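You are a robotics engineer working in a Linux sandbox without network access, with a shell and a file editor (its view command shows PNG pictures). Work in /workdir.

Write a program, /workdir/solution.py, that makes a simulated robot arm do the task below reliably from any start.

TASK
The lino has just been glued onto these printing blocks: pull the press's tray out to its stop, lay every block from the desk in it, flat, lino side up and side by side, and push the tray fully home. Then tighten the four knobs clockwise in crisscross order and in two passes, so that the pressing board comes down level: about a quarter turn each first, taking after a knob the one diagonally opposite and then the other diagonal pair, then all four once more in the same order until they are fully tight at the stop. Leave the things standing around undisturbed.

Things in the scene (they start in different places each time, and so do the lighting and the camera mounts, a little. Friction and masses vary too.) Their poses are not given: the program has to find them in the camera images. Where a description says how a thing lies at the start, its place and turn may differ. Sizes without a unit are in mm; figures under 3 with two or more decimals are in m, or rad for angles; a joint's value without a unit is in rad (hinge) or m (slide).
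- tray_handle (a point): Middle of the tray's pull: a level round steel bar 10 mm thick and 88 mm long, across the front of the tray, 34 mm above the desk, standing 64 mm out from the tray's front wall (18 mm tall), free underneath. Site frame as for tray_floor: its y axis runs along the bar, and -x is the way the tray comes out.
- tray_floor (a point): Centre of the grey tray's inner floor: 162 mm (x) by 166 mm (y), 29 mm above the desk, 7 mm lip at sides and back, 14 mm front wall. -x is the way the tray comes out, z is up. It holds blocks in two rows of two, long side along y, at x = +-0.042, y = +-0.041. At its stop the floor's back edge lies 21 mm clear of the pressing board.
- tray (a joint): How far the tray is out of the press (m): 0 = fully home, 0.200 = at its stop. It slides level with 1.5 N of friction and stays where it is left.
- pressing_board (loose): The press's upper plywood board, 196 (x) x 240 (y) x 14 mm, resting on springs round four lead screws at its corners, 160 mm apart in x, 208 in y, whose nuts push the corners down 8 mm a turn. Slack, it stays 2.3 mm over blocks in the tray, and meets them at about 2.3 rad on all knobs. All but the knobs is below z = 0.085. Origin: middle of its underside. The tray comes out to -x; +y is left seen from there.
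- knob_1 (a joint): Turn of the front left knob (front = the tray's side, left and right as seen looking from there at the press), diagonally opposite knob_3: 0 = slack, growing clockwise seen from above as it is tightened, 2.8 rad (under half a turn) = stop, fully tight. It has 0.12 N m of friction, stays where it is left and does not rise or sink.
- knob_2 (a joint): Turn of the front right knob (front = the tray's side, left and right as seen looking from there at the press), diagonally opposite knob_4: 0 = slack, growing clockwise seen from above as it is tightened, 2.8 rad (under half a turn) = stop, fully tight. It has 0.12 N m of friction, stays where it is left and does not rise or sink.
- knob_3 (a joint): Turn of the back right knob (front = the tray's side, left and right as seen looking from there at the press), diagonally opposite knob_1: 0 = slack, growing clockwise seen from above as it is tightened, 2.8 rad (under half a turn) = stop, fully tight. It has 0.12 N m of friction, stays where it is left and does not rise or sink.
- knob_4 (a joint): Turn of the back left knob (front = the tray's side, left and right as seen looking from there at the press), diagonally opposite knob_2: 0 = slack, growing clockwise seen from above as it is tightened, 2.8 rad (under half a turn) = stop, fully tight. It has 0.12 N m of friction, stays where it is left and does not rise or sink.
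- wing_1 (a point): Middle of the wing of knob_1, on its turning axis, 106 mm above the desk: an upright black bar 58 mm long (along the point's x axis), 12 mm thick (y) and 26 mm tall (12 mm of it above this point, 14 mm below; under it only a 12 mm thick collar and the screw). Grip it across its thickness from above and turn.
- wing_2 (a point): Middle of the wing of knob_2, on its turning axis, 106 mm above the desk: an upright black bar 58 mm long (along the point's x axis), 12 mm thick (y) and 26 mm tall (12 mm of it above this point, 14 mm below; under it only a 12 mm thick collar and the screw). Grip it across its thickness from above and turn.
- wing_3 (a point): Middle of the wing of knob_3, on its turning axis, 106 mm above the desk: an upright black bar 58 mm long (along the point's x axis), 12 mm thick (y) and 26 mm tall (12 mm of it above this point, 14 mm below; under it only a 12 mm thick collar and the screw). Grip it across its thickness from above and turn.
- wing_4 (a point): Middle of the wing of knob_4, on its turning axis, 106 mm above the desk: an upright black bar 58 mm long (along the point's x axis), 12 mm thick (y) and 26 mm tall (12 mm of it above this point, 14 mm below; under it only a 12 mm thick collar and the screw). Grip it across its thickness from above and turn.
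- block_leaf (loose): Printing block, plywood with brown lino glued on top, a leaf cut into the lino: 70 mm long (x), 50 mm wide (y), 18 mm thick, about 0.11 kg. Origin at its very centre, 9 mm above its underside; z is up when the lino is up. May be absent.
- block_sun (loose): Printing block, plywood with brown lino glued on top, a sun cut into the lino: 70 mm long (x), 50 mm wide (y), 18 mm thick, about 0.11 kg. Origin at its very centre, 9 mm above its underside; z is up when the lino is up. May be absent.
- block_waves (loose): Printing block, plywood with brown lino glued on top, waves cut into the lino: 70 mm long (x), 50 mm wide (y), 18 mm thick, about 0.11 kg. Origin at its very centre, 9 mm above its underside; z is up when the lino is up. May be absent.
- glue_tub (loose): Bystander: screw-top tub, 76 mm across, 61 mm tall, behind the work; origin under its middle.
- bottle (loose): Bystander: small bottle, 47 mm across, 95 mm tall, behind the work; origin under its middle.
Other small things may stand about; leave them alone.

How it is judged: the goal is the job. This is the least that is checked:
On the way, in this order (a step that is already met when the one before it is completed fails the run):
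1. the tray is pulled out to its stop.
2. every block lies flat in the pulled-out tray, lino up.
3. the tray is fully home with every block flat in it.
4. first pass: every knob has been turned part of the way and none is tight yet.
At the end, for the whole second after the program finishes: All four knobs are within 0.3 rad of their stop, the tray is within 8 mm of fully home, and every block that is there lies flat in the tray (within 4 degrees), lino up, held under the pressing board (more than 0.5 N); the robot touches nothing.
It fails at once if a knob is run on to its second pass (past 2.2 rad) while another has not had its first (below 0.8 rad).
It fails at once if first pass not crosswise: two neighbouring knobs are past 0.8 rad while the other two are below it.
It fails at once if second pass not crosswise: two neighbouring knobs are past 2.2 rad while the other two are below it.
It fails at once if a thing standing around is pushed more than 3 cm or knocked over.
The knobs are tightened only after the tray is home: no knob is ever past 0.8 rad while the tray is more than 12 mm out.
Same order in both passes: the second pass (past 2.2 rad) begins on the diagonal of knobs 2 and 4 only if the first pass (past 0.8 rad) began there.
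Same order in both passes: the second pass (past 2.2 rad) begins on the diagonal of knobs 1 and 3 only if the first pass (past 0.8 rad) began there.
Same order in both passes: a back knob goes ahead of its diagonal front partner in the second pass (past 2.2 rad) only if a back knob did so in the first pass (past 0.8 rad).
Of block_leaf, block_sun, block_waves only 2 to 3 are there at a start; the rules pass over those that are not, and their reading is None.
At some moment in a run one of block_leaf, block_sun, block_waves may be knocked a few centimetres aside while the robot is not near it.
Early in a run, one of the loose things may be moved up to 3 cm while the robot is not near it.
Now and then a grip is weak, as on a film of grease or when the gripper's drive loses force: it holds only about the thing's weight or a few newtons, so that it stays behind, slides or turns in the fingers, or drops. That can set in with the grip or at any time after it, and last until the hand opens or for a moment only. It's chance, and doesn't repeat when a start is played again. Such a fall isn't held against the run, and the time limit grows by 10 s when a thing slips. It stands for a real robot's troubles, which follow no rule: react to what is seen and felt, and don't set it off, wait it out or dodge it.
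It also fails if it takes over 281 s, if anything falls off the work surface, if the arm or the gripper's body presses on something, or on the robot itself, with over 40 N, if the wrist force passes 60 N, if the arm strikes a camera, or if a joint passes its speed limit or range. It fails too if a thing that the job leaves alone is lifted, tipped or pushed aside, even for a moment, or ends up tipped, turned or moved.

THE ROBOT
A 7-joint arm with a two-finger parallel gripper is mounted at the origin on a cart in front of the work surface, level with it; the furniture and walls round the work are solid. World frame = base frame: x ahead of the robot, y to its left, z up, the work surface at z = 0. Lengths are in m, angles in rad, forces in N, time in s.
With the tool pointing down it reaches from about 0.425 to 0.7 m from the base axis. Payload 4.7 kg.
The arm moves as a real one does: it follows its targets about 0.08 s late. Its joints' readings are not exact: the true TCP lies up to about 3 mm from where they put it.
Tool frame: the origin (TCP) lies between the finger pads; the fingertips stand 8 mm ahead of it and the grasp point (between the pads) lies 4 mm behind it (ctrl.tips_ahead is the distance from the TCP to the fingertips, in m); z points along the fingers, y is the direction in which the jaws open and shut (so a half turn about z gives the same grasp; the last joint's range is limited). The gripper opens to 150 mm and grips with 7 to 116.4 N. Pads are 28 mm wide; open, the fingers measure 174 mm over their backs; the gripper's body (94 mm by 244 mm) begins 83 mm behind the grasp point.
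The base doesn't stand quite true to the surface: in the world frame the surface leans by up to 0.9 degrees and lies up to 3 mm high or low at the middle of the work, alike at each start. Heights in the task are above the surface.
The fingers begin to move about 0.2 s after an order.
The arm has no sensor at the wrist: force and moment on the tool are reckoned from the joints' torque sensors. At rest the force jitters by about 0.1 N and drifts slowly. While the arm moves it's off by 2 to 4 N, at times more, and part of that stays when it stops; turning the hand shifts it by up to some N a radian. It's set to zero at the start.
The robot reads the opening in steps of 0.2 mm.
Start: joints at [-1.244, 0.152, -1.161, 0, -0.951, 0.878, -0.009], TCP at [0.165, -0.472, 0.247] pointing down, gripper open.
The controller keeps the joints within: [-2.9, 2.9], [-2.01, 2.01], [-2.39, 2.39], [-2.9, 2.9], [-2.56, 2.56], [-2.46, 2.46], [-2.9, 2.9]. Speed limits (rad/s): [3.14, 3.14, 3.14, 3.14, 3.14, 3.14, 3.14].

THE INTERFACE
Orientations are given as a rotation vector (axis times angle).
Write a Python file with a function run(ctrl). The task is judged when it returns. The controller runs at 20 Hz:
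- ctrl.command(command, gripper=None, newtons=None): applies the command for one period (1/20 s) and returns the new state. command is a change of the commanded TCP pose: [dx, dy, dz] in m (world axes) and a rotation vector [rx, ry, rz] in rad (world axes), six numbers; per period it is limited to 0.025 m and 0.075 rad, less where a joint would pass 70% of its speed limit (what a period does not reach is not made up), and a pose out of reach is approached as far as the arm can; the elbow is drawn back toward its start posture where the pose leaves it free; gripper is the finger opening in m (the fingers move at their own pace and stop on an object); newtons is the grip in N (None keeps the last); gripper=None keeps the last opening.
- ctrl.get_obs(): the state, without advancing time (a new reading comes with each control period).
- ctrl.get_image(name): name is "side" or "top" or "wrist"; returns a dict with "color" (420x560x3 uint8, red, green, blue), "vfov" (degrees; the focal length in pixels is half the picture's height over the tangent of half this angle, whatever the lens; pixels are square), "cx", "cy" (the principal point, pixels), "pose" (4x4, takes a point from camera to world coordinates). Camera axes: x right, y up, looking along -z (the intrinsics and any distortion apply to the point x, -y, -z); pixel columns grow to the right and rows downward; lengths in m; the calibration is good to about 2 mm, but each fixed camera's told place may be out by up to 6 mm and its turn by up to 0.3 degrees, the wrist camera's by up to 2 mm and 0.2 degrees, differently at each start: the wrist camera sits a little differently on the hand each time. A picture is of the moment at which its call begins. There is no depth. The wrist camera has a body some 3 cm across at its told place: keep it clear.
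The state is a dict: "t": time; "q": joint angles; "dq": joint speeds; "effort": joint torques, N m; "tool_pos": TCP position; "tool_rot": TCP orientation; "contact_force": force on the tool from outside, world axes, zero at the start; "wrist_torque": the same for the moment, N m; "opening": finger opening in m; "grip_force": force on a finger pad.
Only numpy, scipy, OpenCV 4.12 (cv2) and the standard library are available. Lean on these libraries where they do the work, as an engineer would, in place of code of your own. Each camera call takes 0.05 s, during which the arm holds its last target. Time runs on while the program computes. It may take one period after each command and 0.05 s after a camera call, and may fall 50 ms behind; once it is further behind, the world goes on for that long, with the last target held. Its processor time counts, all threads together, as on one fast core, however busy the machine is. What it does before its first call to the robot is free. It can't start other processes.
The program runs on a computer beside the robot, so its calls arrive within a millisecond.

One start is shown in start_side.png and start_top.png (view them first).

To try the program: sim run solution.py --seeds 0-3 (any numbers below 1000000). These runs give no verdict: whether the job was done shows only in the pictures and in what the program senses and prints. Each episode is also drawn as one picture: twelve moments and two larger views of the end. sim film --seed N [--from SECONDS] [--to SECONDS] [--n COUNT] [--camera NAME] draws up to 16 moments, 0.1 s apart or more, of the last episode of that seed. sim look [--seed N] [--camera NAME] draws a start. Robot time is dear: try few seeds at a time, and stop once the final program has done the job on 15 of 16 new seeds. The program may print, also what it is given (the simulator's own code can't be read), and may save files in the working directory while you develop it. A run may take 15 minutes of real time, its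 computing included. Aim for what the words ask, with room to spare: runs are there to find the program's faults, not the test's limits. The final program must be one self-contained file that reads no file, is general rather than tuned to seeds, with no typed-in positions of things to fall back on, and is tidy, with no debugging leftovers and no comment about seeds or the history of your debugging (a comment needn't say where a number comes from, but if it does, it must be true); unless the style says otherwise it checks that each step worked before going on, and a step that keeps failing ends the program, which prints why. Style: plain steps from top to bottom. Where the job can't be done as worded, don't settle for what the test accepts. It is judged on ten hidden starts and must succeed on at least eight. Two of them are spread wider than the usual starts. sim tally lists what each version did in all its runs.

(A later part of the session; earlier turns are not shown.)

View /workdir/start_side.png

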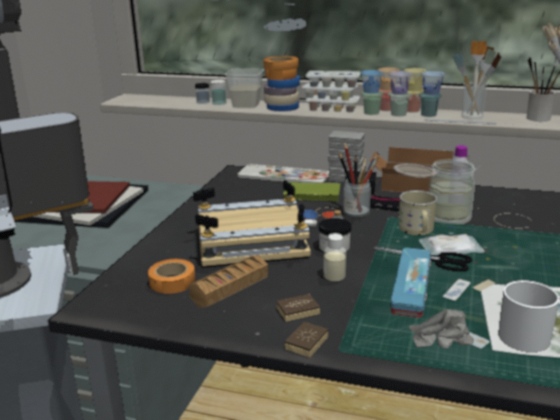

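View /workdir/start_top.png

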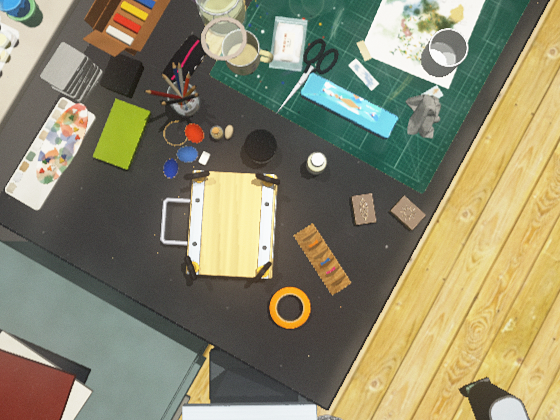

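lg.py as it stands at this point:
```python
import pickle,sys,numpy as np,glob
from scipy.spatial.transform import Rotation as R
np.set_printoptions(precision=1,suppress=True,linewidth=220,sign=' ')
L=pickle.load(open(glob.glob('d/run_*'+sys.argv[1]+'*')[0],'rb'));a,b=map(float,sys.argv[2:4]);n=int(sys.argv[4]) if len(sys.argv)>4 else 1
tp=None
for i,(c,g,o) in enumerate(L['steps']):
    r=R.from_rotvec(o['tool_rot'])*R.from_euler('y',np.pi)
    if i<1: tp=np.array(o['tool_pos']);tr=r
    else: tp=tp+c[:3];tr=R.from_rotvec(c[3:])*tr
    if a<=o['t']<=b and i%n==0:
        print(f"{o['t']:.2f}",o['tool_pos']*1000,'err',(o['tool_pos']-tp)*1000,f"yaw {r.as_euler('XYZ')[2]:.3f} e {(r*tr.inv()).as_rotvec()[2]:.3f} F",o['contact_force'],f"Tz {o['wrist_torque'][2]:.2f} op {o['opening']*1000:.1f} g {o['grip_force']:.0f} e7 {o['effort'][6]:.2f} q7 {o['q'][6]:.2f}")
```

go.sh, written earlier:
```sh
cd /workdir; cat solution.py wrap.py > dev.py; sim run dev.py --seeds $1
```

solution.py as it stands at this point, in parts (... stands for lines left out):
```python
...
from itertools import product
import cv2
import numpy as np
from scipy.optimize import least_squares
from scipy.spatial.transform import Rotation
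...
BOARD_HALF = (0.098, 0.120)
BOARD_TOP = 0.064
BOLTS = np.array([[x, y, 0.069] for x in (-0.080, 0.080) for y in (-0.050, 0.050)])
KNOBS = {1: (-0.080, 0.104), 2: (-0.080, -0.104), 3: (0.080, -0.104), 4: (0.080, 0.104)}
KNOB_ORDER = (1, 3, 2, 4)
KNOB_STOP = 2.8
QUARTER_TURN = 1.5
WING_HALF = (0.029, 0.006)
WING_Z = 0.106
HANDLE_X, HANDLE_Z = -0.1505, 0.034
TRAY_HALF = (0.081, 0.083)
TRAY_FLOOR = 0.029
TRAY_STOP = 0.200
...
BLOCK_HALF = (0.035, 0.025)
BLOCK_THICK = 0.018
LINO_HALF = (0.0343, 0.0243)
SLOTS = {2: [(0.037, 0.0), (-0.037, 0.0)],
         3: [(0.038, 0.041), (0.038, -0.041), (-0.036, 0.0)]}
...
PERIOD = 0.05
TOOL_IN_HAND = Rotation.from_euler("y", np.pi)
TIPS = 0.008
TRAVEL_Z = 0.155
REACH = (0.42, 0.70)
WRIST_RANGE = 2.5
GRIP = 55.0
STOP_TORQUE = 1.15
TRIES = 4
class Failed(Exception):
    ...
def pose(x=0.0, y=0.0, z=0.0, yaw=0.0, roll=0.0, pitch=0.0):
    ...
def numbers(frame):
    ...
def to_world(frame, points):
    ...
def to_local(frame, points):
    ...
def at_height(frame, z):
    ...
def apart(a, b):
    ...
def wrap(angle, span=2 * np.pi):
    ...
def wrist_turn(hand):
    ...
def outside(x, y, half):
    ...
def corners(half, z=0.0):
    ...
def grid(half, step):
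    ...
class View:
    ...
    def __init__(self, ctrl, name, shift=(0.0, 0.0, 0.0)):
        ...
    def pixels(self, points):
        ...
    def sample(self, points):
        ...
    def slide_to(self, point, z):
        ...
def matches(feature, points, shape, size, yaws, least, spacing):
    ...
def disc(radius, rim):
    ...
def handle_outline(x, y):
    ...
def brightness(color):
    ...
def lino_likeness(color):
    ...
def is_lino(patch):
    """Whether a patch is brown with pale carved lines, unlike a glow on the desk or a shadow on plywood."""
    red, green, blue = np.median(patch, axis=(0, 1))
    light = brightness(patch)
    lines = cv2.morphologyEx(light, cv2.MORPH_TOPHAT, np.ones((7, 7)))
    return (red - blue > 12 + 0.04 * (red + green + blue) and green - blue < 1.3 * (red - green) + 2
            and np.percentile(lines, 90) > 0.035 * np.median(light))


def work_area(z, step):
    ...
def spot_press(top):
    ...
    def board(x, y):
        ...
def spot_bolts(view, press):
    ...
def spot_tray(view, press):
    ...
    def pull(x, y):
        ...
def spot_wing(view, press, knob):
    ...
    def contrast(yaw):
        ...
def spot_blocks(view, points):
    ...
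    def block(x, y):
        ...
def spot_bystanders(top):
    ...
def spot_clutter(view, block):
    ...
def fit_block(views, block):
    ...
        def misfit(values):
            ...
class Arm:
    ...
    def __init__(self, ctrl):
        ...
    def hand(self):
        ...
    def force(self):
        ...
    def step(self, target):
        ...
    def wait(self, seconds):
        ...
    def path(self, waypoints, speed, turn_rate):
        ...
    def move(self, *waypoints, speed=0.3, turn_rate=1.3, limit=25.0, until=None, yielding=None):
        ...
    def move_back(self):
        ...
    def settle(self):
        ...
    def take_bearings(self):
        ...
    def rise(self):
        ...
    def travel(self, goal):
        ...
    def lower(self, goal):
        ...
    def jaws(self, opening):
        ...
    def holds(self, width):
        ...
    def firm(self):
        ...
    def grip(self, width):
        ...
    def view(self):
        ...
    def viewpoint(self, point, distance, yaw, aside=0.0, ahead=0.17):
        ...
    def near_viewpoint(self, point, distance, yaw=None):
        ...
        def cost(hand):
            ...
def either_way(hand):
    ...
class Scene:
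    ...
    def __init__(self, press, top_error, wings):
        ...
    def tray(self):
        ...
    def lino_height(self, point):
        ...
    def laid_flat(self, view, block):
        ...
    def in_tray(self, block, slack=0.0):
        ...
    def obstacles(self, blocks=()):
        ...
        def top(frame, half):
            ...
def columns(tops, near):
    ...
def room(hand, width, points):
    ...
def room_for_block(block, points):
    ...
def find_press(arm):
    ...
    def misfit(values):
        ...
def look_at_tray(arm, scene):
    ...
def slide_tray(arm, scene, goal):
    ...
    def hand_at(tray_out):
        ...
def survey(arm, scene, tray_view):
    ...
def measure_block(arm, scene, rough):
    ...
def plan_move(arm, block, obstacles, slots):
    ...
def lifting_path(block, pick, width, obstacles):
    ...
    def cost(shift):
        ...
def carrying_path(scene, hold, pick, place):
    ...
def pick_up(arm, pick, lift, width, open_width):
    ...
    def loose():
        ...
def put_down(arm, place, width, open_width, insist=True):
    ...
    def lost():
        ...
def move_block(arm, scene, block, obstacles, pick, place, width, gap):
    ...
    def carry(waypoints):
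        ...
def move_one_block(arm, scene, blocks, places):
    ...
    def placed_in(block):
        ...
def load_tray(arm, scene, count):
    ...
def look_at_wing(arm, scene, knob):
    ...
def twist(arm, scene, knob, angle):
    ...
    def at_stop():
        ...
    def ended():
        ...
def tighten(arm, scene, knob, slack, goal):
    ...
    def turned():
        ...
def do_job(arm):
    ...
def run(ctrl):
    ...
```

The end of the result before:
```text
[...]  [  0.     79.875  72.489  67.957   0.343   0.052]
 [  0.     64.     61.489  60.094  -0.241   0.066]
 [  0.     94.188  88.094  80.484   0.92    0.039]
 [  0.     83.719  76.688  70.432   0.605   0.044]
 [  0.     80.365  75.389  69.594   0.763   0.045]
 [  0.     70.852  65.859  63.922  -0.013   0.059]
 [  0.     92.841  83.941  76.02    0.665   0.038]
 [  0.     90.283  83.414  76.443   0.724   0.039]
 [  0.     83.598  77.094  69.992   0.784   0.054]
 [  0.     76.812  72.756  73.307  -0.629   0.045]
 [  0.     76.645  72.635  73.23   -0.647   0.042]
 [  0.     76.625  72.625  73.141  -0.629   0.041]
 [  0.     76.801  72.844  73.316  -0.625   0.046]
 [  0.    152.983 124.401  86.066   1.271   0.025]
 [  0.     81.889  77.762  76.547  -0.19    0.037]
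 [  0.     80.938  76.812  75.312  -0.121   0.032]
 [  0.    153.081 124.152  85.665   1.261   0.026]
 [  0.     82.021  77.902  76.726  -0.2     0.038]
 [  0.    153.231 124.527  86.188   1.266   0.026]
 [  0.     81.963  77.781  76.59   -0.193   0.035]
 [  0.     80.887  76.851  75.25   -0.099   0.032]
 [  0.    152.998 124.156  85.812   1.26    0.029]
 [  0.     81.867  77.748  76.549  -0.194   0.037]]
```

```bash
cd /workdir; sed -i 's/> 0.035 \* np.median(light)/> 0.05 * np.median(light)/' solution.py; time sh go.sh 12,35,100-105 > o.txt 2>&1; grep -v -e 'lifting_path \[\]' -e find_press -e 'turned 1.[45]' -e 'turned 2.[4-8].*felt' -e printed -e drawn -e 'in the tray$' o.txt | cut -c1-170
```

```text
seed 12: ran (172.46 s, 2.26 s of it while the program computed)
  peaks (forces smoothed over 0.04 s; joint_speed as a share of its limit): {'wrist_N': 20.22, 'joint_speed': 0.66}
    [  20.8] tray 200 mm out
    [  21.5]     survey ([[0.5669, 0.0811, -0.011, 3.0479], [0.4717, 0.1436, -0.011, 1.9135], [0.3737, 0.1458, -0.011, -2.5371]], 0.2)
    [  25.0]     measure_block (array([ 0.6897, -0.1296,  0.0181,  2.0705, -0.0036,  0.006 ]), 'dz', np.float64(0.0003), 765)
    [  25.0]     plan_move (array([ 0.   ,  0.002,  0.007, -1.571, -0.6  ,  0.   ]), array([0.611, 0.216]), 0.07, 0.005)
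    [  37.5] block laid down
    [  40.3]     survey ([[0.0394, 0.0381, 0.018, -1.5625], [0.5669, 0.0811, -0.011, 3.0479], [0.4717, 0.1436, -0.011, 1.9135]], 0.2)
    [  44.0]     measure_block (array([ 0.6798, -0.2281,  0.0186,  0.2813, -0.0036,  0.006 ]), 'dz', np.float64(0.0003), 351)
    [  44.0]     plan_move (array([ 0.   ,  0.   , -0.005, -0.   , -0.   ,  0.   ]), array([0.529, 0.22 ]), 0.05, 0.0376)
    [  55.3] block laid down
    [  57.7]     survey ([[0.0399, 0.038, 0.018, -1.5734], [0.0389, -0.041, 0.018, -1.5786], [0.5669, 0.0811, -0.011, 3.0479]], 0.2)
    [  61.7]     measure_block (array([ 0.6109, -0.3192,  0.0185,  1.4195, -0.0036,  0.006 ]), 'dz', np.float64(-0.0005), 0)
    [  61.7]     plan_move (array([ 0.   ,  0.   , -0.005,  0.   , -0.   ,  0.   ]), array([0.575, 0.29 ]), 0.05, 0.05)
    [  74.3] block laid down
    [  76.9]     survey ([[-0.0361, -0.0026, 0.018, -1.5855], [0.0398, 0.0378, 0.018, -1.5631], [0.0387, -0.0409, 0.018, -1.5738]], 0.2)
    [  88.5] tray -0 mm out
    [ 170.9] done
    d/run_27488_5561.pkl
seed 35: ran (170.1 s, 2.1 s of it while the program computed)
  peaks (forces smoothed over 0.04 s; joint_speed as a share of its limit): {'wrist_N': 20.98, 'joint_speed': 0.59}
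    [  21.0] tray 200 mm out
    [  21.7]     survey ([[0.5908, -0.0232, -0.011, -2.5556], [0.3663, 0.1306, -0.011, 1.8077], [0.5139, -0.0347, -0.011, 1.4587]], 0.2)
    [  25.1]     measure_block (array([ 0.7069, -0.1142,  0.0153,  0.3629, -0.0019,  0.0037]), 'dz', np.float64(0.0001), 2)
    [  25.1]     plan_move (array([ 0.   , -0.009, -0.003, -1.571, -0.2  ,  0.   ]), array([0.534, 0.261]), 0.07, 0.0115)
    [  38.0] block laid down
    [  40.8]     survey ([[-0.0353, -0.0031, 0.018, 1.57], [0.5908, -0.0232, -0.011, -2.5556], [0.5139, -0.0347, -0.011, 1.4587]], 0.2)
    [  44.6]     measure_block (array([ 0.5614, -0.2772,  0.0159,  0.0118, -0.0019,  0.0037]), 'dz', np.float64(-0.0002), 1119)
    [  44.6]     plan_move (array([ 0.   , -0.   , -0.001,  1.571, -0.   ,  0.   ]), array([0.582, 0.201]), 0.07, 0.0215)
    [  44.6]     lifting_path [array([0.007, 0.004, 0.012])]
    [  57.0] block laid down
    [  59.9]     survey ([[0.038, 0.037, 0.018, 1.5595], [-0.0357, -0.0026, 0.018, 1.5691], [0.5908, -0.0232, -0.011, -2.5556]], 0.2)
    [  63.9]     measure_block (array([ 0.5799, -0.3533,  0.0167,  2.2992, -0.0019,  0.0037]), 'dz', np.float64(0.0006), 0)
    [  63.9]     plan_move (array([-0.   , -0.   , -0.005,  3.142, -0.   ,  0.   ]), array([0.501, 0.192]), 0.05, 0.05)
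    [  75.8] block laid down
    [  78.1]     survey ([[0.0387, 0.0369, 0.018, 1.5702], [-0.036, -0.0029, 0.018, 1.5716], [0.0388, -0.041, 0.018, 1.5732]], 0.2)
    [  89.7] tray 2 mm out
    [ 168.5] done
    d/run_27472_5593.pkl
seed 100: ran (159.21 s, 1.51 s of it while the program computed)
  peaks (forces smoothed over 0.04 s; joint_speed as a share of its limit): {'wrist_N': 20.49, 'joint_speed': 0.57}
    [  20.9] tray 200 mm out
    [  21.6]     survey ([[0.5077, 0.0441, -0.011, 2.7343], [0.4402, 0.0841, -0.011, -3.1125]], 0.2)
    [  25.2]     measure_block (array([ 0.633 , -0.2086,  0.017 ,  1.5128, -0.0043,  0.0027]), 'dz', np.float64(-0.0007), 1327)
    [  25.2]     plan_move (array([ 0.007,  0.   , -0.005,  3.142, -0.   ,  0.   ]), array([0.589, 0.204]), 0.05, 0.0146)
    [  25.2]     lifting_path [array([0.014, 0.024, 0.012])]
    [  37.7] block laid down
    [  40.2]     survey ([[0.0377, -0.0007, 0.018, -1.568], [0.5077, 0.0441, -0.011, 2.7343]], 0.2)
    [  43.8]     measure_block (array([ 0.5851, -0.2705,  0.018 ,  1.0665, -0.0043,  0.0027]), 'dz', np.float64(-0.0002), 20)
    [  43.8]     plan_move (array([ 0.   ,  0.   , -0.005, -0.   ,  0.   ,  0.   ]), array([0.604, 0.276]), 0.05, 0.05)
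    [  56.0] block laid down
    [  58.7]     survey ([[-0.0363, -0.0012, 0.018, -1.5676], [0.0379, -0.0015, 0.018, -1.5749]], 0.2)
    [  70.3] tray 1 mm out
    [ 157.7] done
    d/run_27475_5768.pkl
seed 101: ran (171.61 s, 2.06 s of it while the program computed)
  peaks (forces smoothed over 0.04 s; joint_speed as a share of its limit): {'wrist_N': 19.43, 'joint_speed': 0.57}
    [  20.9] tray 200 mm out
    [  21.6]     survey ([[0.3664, 0.1126, -0.011, -2.9009], [0.4851, 0.0978, -0.011, -2.5518], [0.5236, -0.0324, -0.011, 2.5969]], 0.2)
    [  25.2]     measure_block (array([ 0.6662, -0.1559,  0.0173,  1.7694, -0.0039,  0.0056]), 'dz', np.float64(-0.0004), 100)
    [  25.2]     plan_move (array([ 0.   ,  0.   , -0.001,  3.142, -0.   ,  0.   ]), array([0.616, 0.18 ]), 0.05, 0.0051)
    [  25.2]     lifting_path [array([-0.016,  0.   ,  0.012])]
    [  38.4] block laid down
    [  40.9]     survey ([[0.0383, 0.0384, 0.018, -1.5615], [0.4851, 0.0978, -0.011, -2.5518], [0.5462, -0.0709, -0.011, 2.5969]], 0.2)
    [  44.5]     measure_block (array([ 0.6442, -0.2727,  0.0185,  2.1335, -0.0039,  0.0056]), 'dz', np.float64(0.0002), 0)
    [  44.5]     plan_move (array([ 0.   ,  0.   , -0.005,  3.142, -0.   ,  0.   ]), array([0.534, 0.185]), 0.05, 0.05)
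    [  56.0] block laid down
    [  58.4]     survey ([[0.0387, 0.0387, 0.018, -1.5734], [0.0391, -0.0405, 0.018, -1.5912], [0.5437, -0.0711, -0.011, 2.5969]], 0.2)
    [  62.3]     measure_block (array([ 0.4712, -0.3217,  0.0185,  0.9808, -0.0039,  0.0056]), 'dz', np.float64(-0.0009), 226)
    [  62.3]     plan_move (array([ 0.   , -0.   , -0.005, -0.   , -0.   ,  0.   ]), array([0.579, 0.257]), 0.05, 0.037)
    [  74.4] block laid down
    [  77.0]     survey ([[0.0382, 0.0387, 0.018, -1.5655], [-0.0341, -0.0025, 0.018, -1.5619], [0.0386, -0.0404, 0.018, -1.564]], 0.2)
    [  88.6] tray 0 mm out
    [ 170.0] done
    d/run_27499_5636.pkl
seed 102: ran (153.22 s, 1.57 s of it while the program computed)
  peaks (forces smoothed over 0.04 s; joint_speed as a share of its limit): {'wrist_N': 19.7, 'joint_speed': 0.58}
    [  21.0] tray 200 mm out
    [  21.7]     survey ([[0.5148, 0.1283, -0.011, -2.3932], [0.4968, -0.0155, -0.011, -3.0041]], 0.2)
    [  25.5]     measure_block (array([ 0.524 , -0.2544,  0.016 ,  1.6496, -0.0033,  0.008 ]), 'dz', np.float64(-0.0006), 1313)
    [  25.5]     plan_move (array([ 0.   , -0.   , -0.005,  3.142, -0.   ,  0.   ]), array([0.561, 0.203]), 0.05, 0.0179)
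    [  37.5] block laid down
    [  39.9]     survey ([[0.0372, -0.0013, 0.018, -1.5742], [0.5148, 0.1283, -0.011, -2.3932]], 0.2)
    [  43.5]     measure_block (array([ 0.6656, -0.2797,  0.0163,  2.3022, -0.0033,  0.008 ]), 'dz', np.float64(0.0007), 0)
    [  43.5]     plan_move (array([ 0.   ,  0.   , -0.005,  3.142, -0.   ,  0.   ]), array([0.565, 0.277]), 0.05, 0.0178)
    [  55.1] block laid down
    [  57.7]     survey ([[-0.0362, -0.0016, 0.018, -1.5576], [0.0379, -0.0014, 0.018, -1.5747]], 0.2)
    [  69.2] tray 1 mm out
    [ 151.8] done
    d/run_27836_5527.pkl
seed 103: ran (171.17 s, 1.88 s of it while the program computed)
  peaks (forces smoothed over 0.04 s; joint_speed as a share of its limit): {'wrist_N': 20.67, 'joint_speed': 0.58}
    [  21.3] tray 198 mm out
    [  22.0]     survey ([[0.4642, -0.0121, -0.011, 2.7037], [0.5681, -0.0289, -0.011, 2.7037], [0.4093, 0.1034, -0.011, -2.0959]], 0.198)
    [  25.6]     measure_block (array([ 0.6826, -0.1775,  0.0164,  2.7107, -0.0027,  0.0059]), 'dz', np.float64(-0.0002), 42)
    [  25.6]     plan_move (array([-0.   , -0.   , -0.001,  1.571, -0.   ,  0.   ]), array([0.585, 0.189]), 0.07, 0.0291)
    [  30.7] weak grip on the block
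    [  39.0] block laid down
    [  41.9]     survey ([[0.0389, 0.0379, 0.018, 1.5736], [0.4642, -0.0121, -0.011, 2.7037], [0.6093, -0.0175, -0.011, 2.7037]], 0.198)
    [  45.4]     measure_block (array([ 0.5705, -0.2411,  0.0168,  1.2091, -0.0027,  0.0059]), 'dz', np.float64(-0.0007), 896)
    [  45.4]     plan_move (array([ 0.   , -0.   , -0.005, -0.   ,  0.   ,  0.   ]), array([0.504, 0.182]), 0.05, 0.0191)
    [  56.9] block laid down
    [  59.2]     survey ([[0.039, -0.0418, 0.018, 1.5588], [0.0394, 0.0377, 0.018, 1.5807], [0.6093, -0.0175, -0.011, 2.7037]], 0.198)
    [  63.1]     measure_block (array([ 0.5786, -0.3883,  0.0168,  1.239 , -0.0027,  0.0059]), 'dz', np.float64(-0.001), 0)
    [  63.1]     plan_move (array([ 0.   ,  0.   , -0.005,  0.   ,  0.   ,  0.   ]), array([0.538, 0.259]), 0.05, 0.05)
    [  75.5] block laid down
    [  77.9]     survey ([[-0.0355, -0.0022, 0.018, 1.5673], [0.0394, -0.0418, 0.018, 1.5682], [0.0388, 0.0376, 0.018, 1.596]], 0.198)
    [  89.5] tray 2 mm out
    [ 169.7] done
    d/run_27902_5583.pkl
seed 104: ran (153.42 s, 1.82 s of it while the program computed)
  peaks (forces smoothed over 0.04 s; joint_speed as a share of its limit): {'wrist_N': 19.92, 'joint_speed': 0.57}
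    [  21.3] tray 199 mm out
    [  22.0]     survey ([[0.5533, -0.0608, -0.011, 2.3597], [0.5155, 0.0616, -0.011, -3.1381]], 0.199)
    [  25.8]     measure_block (array([ 0.6302, -0.2632,  0.0175,  1.5363, -0.001 ,  0.0049]), 'dz', np.float64(0.0001), 0)
    [  25.8]     plan_move (array([ 0.   ,  0.   , -0.005, -0.   ,  0.   ,  0.   ]), array([0.568, 0.219]), 0.05, 0.0363)
    [  37.8] block laid down
    [  40.2]     survey ([[0.0379, -0.0029, 0.018, 1.5631], [0.5682, -0.0108, -0.011, 2.3597]], 0.199)
    [  44.0]     measure_block (array([ 0.5561, -0.3173,  0.0183,  0.7683, -0.001 ,  0.0049]), 'dz', np.float64(0.0005), 0)
    [  44.0]     plan_move (array([-0.   ,  0.   , -0.005, -0.   ,  0.   ,  0.   ]), array([0.568, 0.293]), 0.05, 0.05)
    [  55.9] block laid down
    [  58.6]     survey ([[-0.0372, -0.002, 0.018, 1.5765], [0.0381, -0.0027, 0.018, 1.5733]], 0.199)
    [  70.2] tray 1 mm out
    [ 151.8] done
    d/run_27842_5669.pkl
seed 105: ran (166.57 s, 1.82 s of it while the program computed)
  peaks (forces smoothed over 0.04 s; joint_speed as a share of its limit): {'wrist_N': 20.3, 'joint_speed': 0.57}
    [  20.9] tray 200 mm out
    [  21.6]     survey ([[0.5269, 0.0012, -0.011, -2.9713], [0.4722, 0.0789, -0.011, -2.3604]], 0.2)
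    [  25.1]     measure_block (array([ 0.6525, -0.2154,  0.0176,  2.3244, -0.003 ,  0.0015]), 'dz', np.float64(0.0002), 298)
    [  25.1]     plan_move (array([ 0.   ,  0.   , -0.005,  3.142, -0.   ,  0.   ]), array([0.569, 0.22 ]), 0.05, 0.0187)
    [  31.8] the block stayed behind
    [  35.4]     survey ([[0.5269, 0.0012, -0.011, -2.9713], [0.4545, 0.0365, -0.011, -2.3604]], 0.2)
    [  39.0]     measure_block (array([ 0.6078, -0.197 ,  0.0179,  2.3251, -0.003 ,  0.0015]), 'dz', np.float64(0.0005), 1468)
    [  39.0]     plan_move (array([ 0.015, -0.   , -0.005,  3.142, -0.   ,  0.   ]), array([0.554, 0.22 ]), 0.05, 0.0106)
    [  39.0]     lifting_path [array([0.007, 0.004, 0.012])]
    [  50.3] block laid down
    [  52.7]     survey ([[0.0375, 0.0006, 0.018, 1.5758], [0.5269, 0.0012, -0.011, -2.9713]], 0.2)
    [  56.5]     measure_block (array([ 0.5754, -0.2711,  0.0178,  1.7441, -0.003 ,  0.0015]), 'dz', np.float64(0.0001), 12)
    [  56.5]     plan_move (array([ 0.   ,  0.   , -0.005,  3.142, -0.   ,  0.   ]), array([0.569, 0.294]), 0.05, 0.05)
    [  68.8] block laid down
    [  71.3]     survey ([[-0.0368, -0.0011, 0.018, 1.5773], [0.0377, 0.0003, 0.018, 1.5834]], 0.2)
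    [  82.9] tray 1 mm out
    [ 165.1] done
    d/run_27919_5699.pkl
8 run

real	13m52.864s
user	0m0.134s
sys	0m0.031s
```

```bash
cd /workdir; python3 lg.py 27919 27.5 31.8 2; cat > df.py <<'E'
import pickle,glob,cv2,numpy as np,sys
T=[]
for run in sorted(glob.glob('d/run_*'))[-int(sys.argv[1]):]:
    L=pickle.load(open(run,'rb'));tops=[im['color'] for t,n,im in L['images'] if n=='top']
    a,b=[cv2.cvtColor(x,cv2.COLOR_RGB2GRAY) for x in (tops[0],tops[-1])]
    k=np.dstack([a,b,b])[60:350,130:450];k=cv2.resize(k,None,fx=1.5,fy=1.5);cv2.putText(k,run[6:11],(5,425),0,.7,(0,255,255),2);T.append(k)
T+=[T[0]*0]*(-len(T)%4)
cv2.imwrite('m.png',np.vstack([np.hstack(T[i:i+4]) for i in range(0,len(T),4)]))
E
python3 df.py 8; grep drawn o.txt; ls -t pics | head -8
```

View /workdir/m.png

```text
27.59 [ 652.7 -216.6   48.1] err [ 2.  -4.9 10.2] yaw -0.820 e 0.002 F [-0.8 -1.3  2.7] Tz 0.24 op 68.1 g 0 e7 0.07 q7 0.49
27.69 [ 652.5 -215.9   44.8] err [ 1.7 -4.2 10.9] yaw -0.819 e 0.003 F [-1.7 -0.3  3.6] Tz 0.37 op 68.1 g 0 e7 0.16 q7 0.49
27.79 [ 651.9 -215.4   39.9] err [ 1.2 -3.7 10. ] yaw -0.818 e 0.003 F [-0.  -0.1  4.5] Tz -0.00 op 68.1 g 0 e7 -0.22 q7 0.49
27.89 [ 652.2 -215.4   36. ] err [ 1.5 -3.6 10.1] yaw -0.818 e 0.003 F [-0.8 -1.1  4.2] Tz 0.24 op 68.1 g 0 e7 0.07 q7 0.49
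27.99 [ 652.2 -215.3   32. ] err [ 1.5 -3.6 10.1] yaw -0.818 e 0.003 F [-1.3 -0.6  4.8] Tz 0.30 op 68.1 g 0 e7 0.17 q7 0.49
28.09 [ 652.3 -215.4   28. ] err [ 1.5 -3.6 10.1] yaw -0.818 e 0.003 F [-0.2 -0.5  3.3] Tz 0.08 op 68.1 g 0 e7 -0.12 q7 0.49
28.19 [ 652.3 -215.4   24. ] err [ 1.6 -3.6 10.1] yaw -0.818 e 0.003 F [-1.5 -0.8  2.9] Tz 0.36 op 68.1 g 0 e7 0.20 q7 0.49
28.29 [ 652.3 -215.4   20. ] err [ 1.6 -3.6 10.1] yaw -0.818 e 0.003 F [-0.6 -0.9  4.5] Tz 0.18 op 68.1 g 0 e7 0.01 q7 0.49
28.39 [ 652.3 -215.4   16. ] err [ 1.6 -3.6  9.9] yaw -0.818 e 0.003 F [-0.8 -0.5  3.8] Tz 0.22 op 68.1 g 0 e7 0.07 q7 0.49
28.49 [ 652.  -215.3   12.7] err [ 1.3 -3.5  7.8] yaw -0.818 e 0.003 F [ 0.2 -1.4  3.8] Tz 0.07 op 68.1 g 0 e7 -0.14 q7 0.49
28.59 [ 652.1 -215.3   12.2] err [ 1.4 -3.5  7.3] yaw -0.818 e 0.004 F [-0.4 -1.1  3.3] Tz 0.14 op 68.1 g 0 e7 -0.03 q7 0.49
28.69 [ 652.3 -215.4   12.2] err [ 1.6 -3.6  7.3] yaw -0.818 e 0.004 F [-0.7 -1.2  3.3] Tz 0.18 op 68.1 g 0 e7 0.01 q7 0.49
28.79 [ 652.4 -215.4   12.3] err [ 1.7 -3.6  7.4] yaw -0.818 e 0.003 F [-0.3 -0.7  2.8] Tz 0.11 op 68.1 g 0 e7 -0.05 q7 0.49
28.89 [ 652.2 -215.4   12.1] err [ 1.5 -3.6  7.3] yaw -0.818 e 0.003 F [-0.1 -0.   1. ] Tz 0.03 op 54.4 g 0 e7 -0.07 q7 0.49
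28.99 [ 652.5 -215.4   12.2] err [ 1.8 -3.7  7.3] yaw -0.818 e 0.003 F [-0.1 -0.5  1.3] Tz 0.07 op 49.6 g 55 e7 -0.05 q7 0.49
29.09 [ 652.5 -215.4   12.2] err [ 1.8 -3.7  7.3] yaw -0.818 e 0.004 F [-0.3 -0.4  1.4] Tz 0.07 op 49.6 g 55 e7 -0.05 q7 0.49
29.19 [ 652.5 -215.4   12.2] err [ 1.8 -3.7  7.3] yaw -0.818 e 0.003 F [-0.6 -0.4  1.4] Tz 0.12 op 49.6 g 55 e7 -0.00 q7 0.49
29.29 [ 652.5 -215.4   12.2] err [ 1.7 -3.7  7.2] yaw -0.818 e 0.003 F [-0.4 -0.6  1.4] Tz 0.11 op 49.6 g 55 e7 0.02 q7 0.49
29.39 [ 652.1 -215.3   12.1] err [ 1.4 -3.5  5.7] yaw -0.818 e 0.003 F [ 0.7 -1.6  1.4] Tz -0.02 op 49.7 g 41 e7 -0.09 q7 0.49
29.49 [ 652.  -215.3   12.1] err [ 1.3 -3.5  3.8] yaw -0.818 e 0.004 F [-0.  -1.   3.1] Tz 0.15 op 49.9 g 7 e7 0.04 q7 0.49
29.59 [ 651.9 -215.2   11.9] err [ 1.2 -3.4  3.6] yaw -0.818 e 0.004 F [ 0.6 -0.5  2.6] Tz 0.01 op 49.9 g 7 e7 -0.04 q7 0.49
29.69 [ 651.4 -215.1   12.1] err [ 0.7 -3.3  4.9] yaw -0.818 e 0.003 F [-0.2 -0.8  1.8] Tz 0.03 op 49.9 g 7 e7 -0.07 q7 0.49
29.79 [ 651.5 -215.1   12.3] err [ 0.8 -3.3  7.3] yaw -0.818 e 0.003 F [-0.2 -0.3  1.6] Tz 0.07 op 49.9 g 7 e7 -0.01 q7 0.49
29.89 [ 651.5 -215.1   12.3] err [ 0.8 -3.3  9.4] yaw -0.818 e 0.004 F [ 0.1 -0.4  1.9] Tz 0.05 op 49.9 g 7 e7 -0.08 q7 0.49
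29.99 [ 651.5 -215.1   12.1] err [ 0.8 -3.3 11.4] yaw -0.818 e 0.003 F [-0.4  0.4  4.7] Tz 0.05 op 49.7 g 55 e7 0.00 q7 0.49
30.09 [ 651.5 -215.1   12.1] err [ 0.8 -3.3 12.2] yaw -0.818 e 0.004 F [-0.3  0.4 10. ] Tz 0.04 op 49.6 g 55 e7 -0.03 q7 0.49
30.19 [ 651.5 -215.1   12.1] err [ 1.5 -3.5  9.2] yaw -0.818 e 0.004 F [-0.6  0.3 10. ] Tz 0.05 op 49.6 g 55 e7 0.02 q7 0.49
30.29 [ 651.5 -215.1   12.1] err [ 1.8 -3.6  7.7] yaw -0.818 e 0.004 F [-0.5  0.1 10. ] Tz 0.06 op 49.6 g 55 e7 0.05 q7 0.49
30.39 [ 651.5 -215.1   12.1] err [ 1.8 -3.6  7.7] yaw -0.818 e 0.004 F [-0.5  0.2 10. ] Tz 0.07 op 49.6 g 55 e7 0.05 q7 0.49
30.49 [ 651.3 -215.    11.2] err [ 1.6 -3.5  6.8] yaw -0.818 e 0.004 F [-0.5 -0.7  3.3] Tz 0.19 op 54.4 g 0 e7 0.14 q7 0.49
30.59 [ 650.4 -214.7   11.5] err [ 0.7 -3.2  7. ] yaw -0.818 e 0.004 F [-0.8 -0.6  3.7] Tz -0.04 op 66.0 g 0 e7 -0.01 q7 0.49
30.69 [ 652.6 -215.5   10.6] err [ 2.9 -4.   6.2] yaw -0.818 e 0.004 F [-0.7 -0.6  1.7] Tz 0.31 op 67.7 g 0 e7 0.38 q7 0.49
30.79 [ 652.7 -215.5   11.6] err [ 3.  -4.   7.1] yaw -0.818 e 0.004 F [-2.4 -0.8  3.2] Tz 0.64 op 67.9 g 0 e7 0.73 q7 0.49
30.89 [ 652.  -215.3   11.2] err [ 2.3 -3.8  6.2] yaw -0.818 e 0.004 F [-1.1 -1.7  1.4] Tz 0.29 op 68.1 g 0 e7 0.43 q7 0.49
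30.99 [ 652.  -215.3   12.9] err [ 2.3 -3.8  3.5] yaw -0.818 e 0.004 F [ 0.4 -1.8  0.7] Tz 0.03 op 68.1 g 0 e7 0.21 q7 0.49
31.09 [ 650.7 -214.8   15.9] err [ 1.  -3.3  1.5] yaw -0.818 e 0.004 F [-0.9 -0.6  1.4] Tz 0.27 op 68.1 g 0 e7 0.46 q7 0.49
31.19 [ 648.  -213.9   20.2] err [-1.7 -2.4  0.8] yaw -0.818 e 0.004 F [-0.6  0.6  1.8] Tz 0.00 op 68.1 g 0 e7 0.18 q7 0.49
31.29 [ 648.6 -214.1   26.7] err [-1.  -2.6  3. ] yaw -0.818 e 0.004 F [-0.4 -0.4  0.7] Tz 0.15 op 68.1 g 0 e7 0.30 q7 0.49
31.39 [ 650.5 -214.8   31.5] err [ 0.9 -3.3  7.1] yaw -0.818 e 0.004 F [-0.8 -1.2  2.3] Tz 0.28 op 68.1 g 0 e7 0.46 q7 0.49
31.49 [ 650.6 -214.8   31.8] err [ 0.9 -3.3  7.4] yaw -0.818 e 0.004 F [-0.8 -0.9  2.3] Tz 0.23 op 68.1 g 0 e7 0.38 q7 0.49
31.59 [ 650.6 -214.8   31.9] err [ 0.9 -3.3  7.5] yaw -0.818 e 0.004 F [-0.1 -0.5  2.6] Tz 0.10 op 68.1 g 0 e7 0.28 q7 0.49
31.69 [ 650.4 -214.8   31.7] err [ 0.7 -3.3  7.3] yaw -0.818 e 0.004 F [-0.  -1.1  2. ] Tz 0.01 op 68.1 g 0 e7 0.21 q7 0.49
31.79 [ 650.9 -214.9   32.2] err [ 1.2 -3.4  7.7] yaw -0.818 e 0.004 F [ 0.1 -0.3  1.5] Tz 0.05 op 68.1 g 0 e7 0.24 q7 0.49
seed 12 drawn, picture: /workdir/pics/film_24_12.png
seed 35 drawn, picture: /workdir/pics/film_24_35.png
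seed 100 drawn, picture: /workdir/pics/film_24_100.png
seed 101 drawn, picture: /workdir/pics/film_24_101.png
seed 102 drawn, picture: /workdir/pics/film_24_102.png
seed 103 drawn, picture: /workdir/pics/film_24_103.png
seed 104 drawn, picture: /workdir/pics/film_24_104.png
seed 105 drawn, picture: /workdir/pics/film_24_105.png
film_24_105.png
film_24_104.png
film_24_103.png
film_24_102.png
film_24_101.png
film_24_100.png
film_24_35.png
film_24_12.png
```

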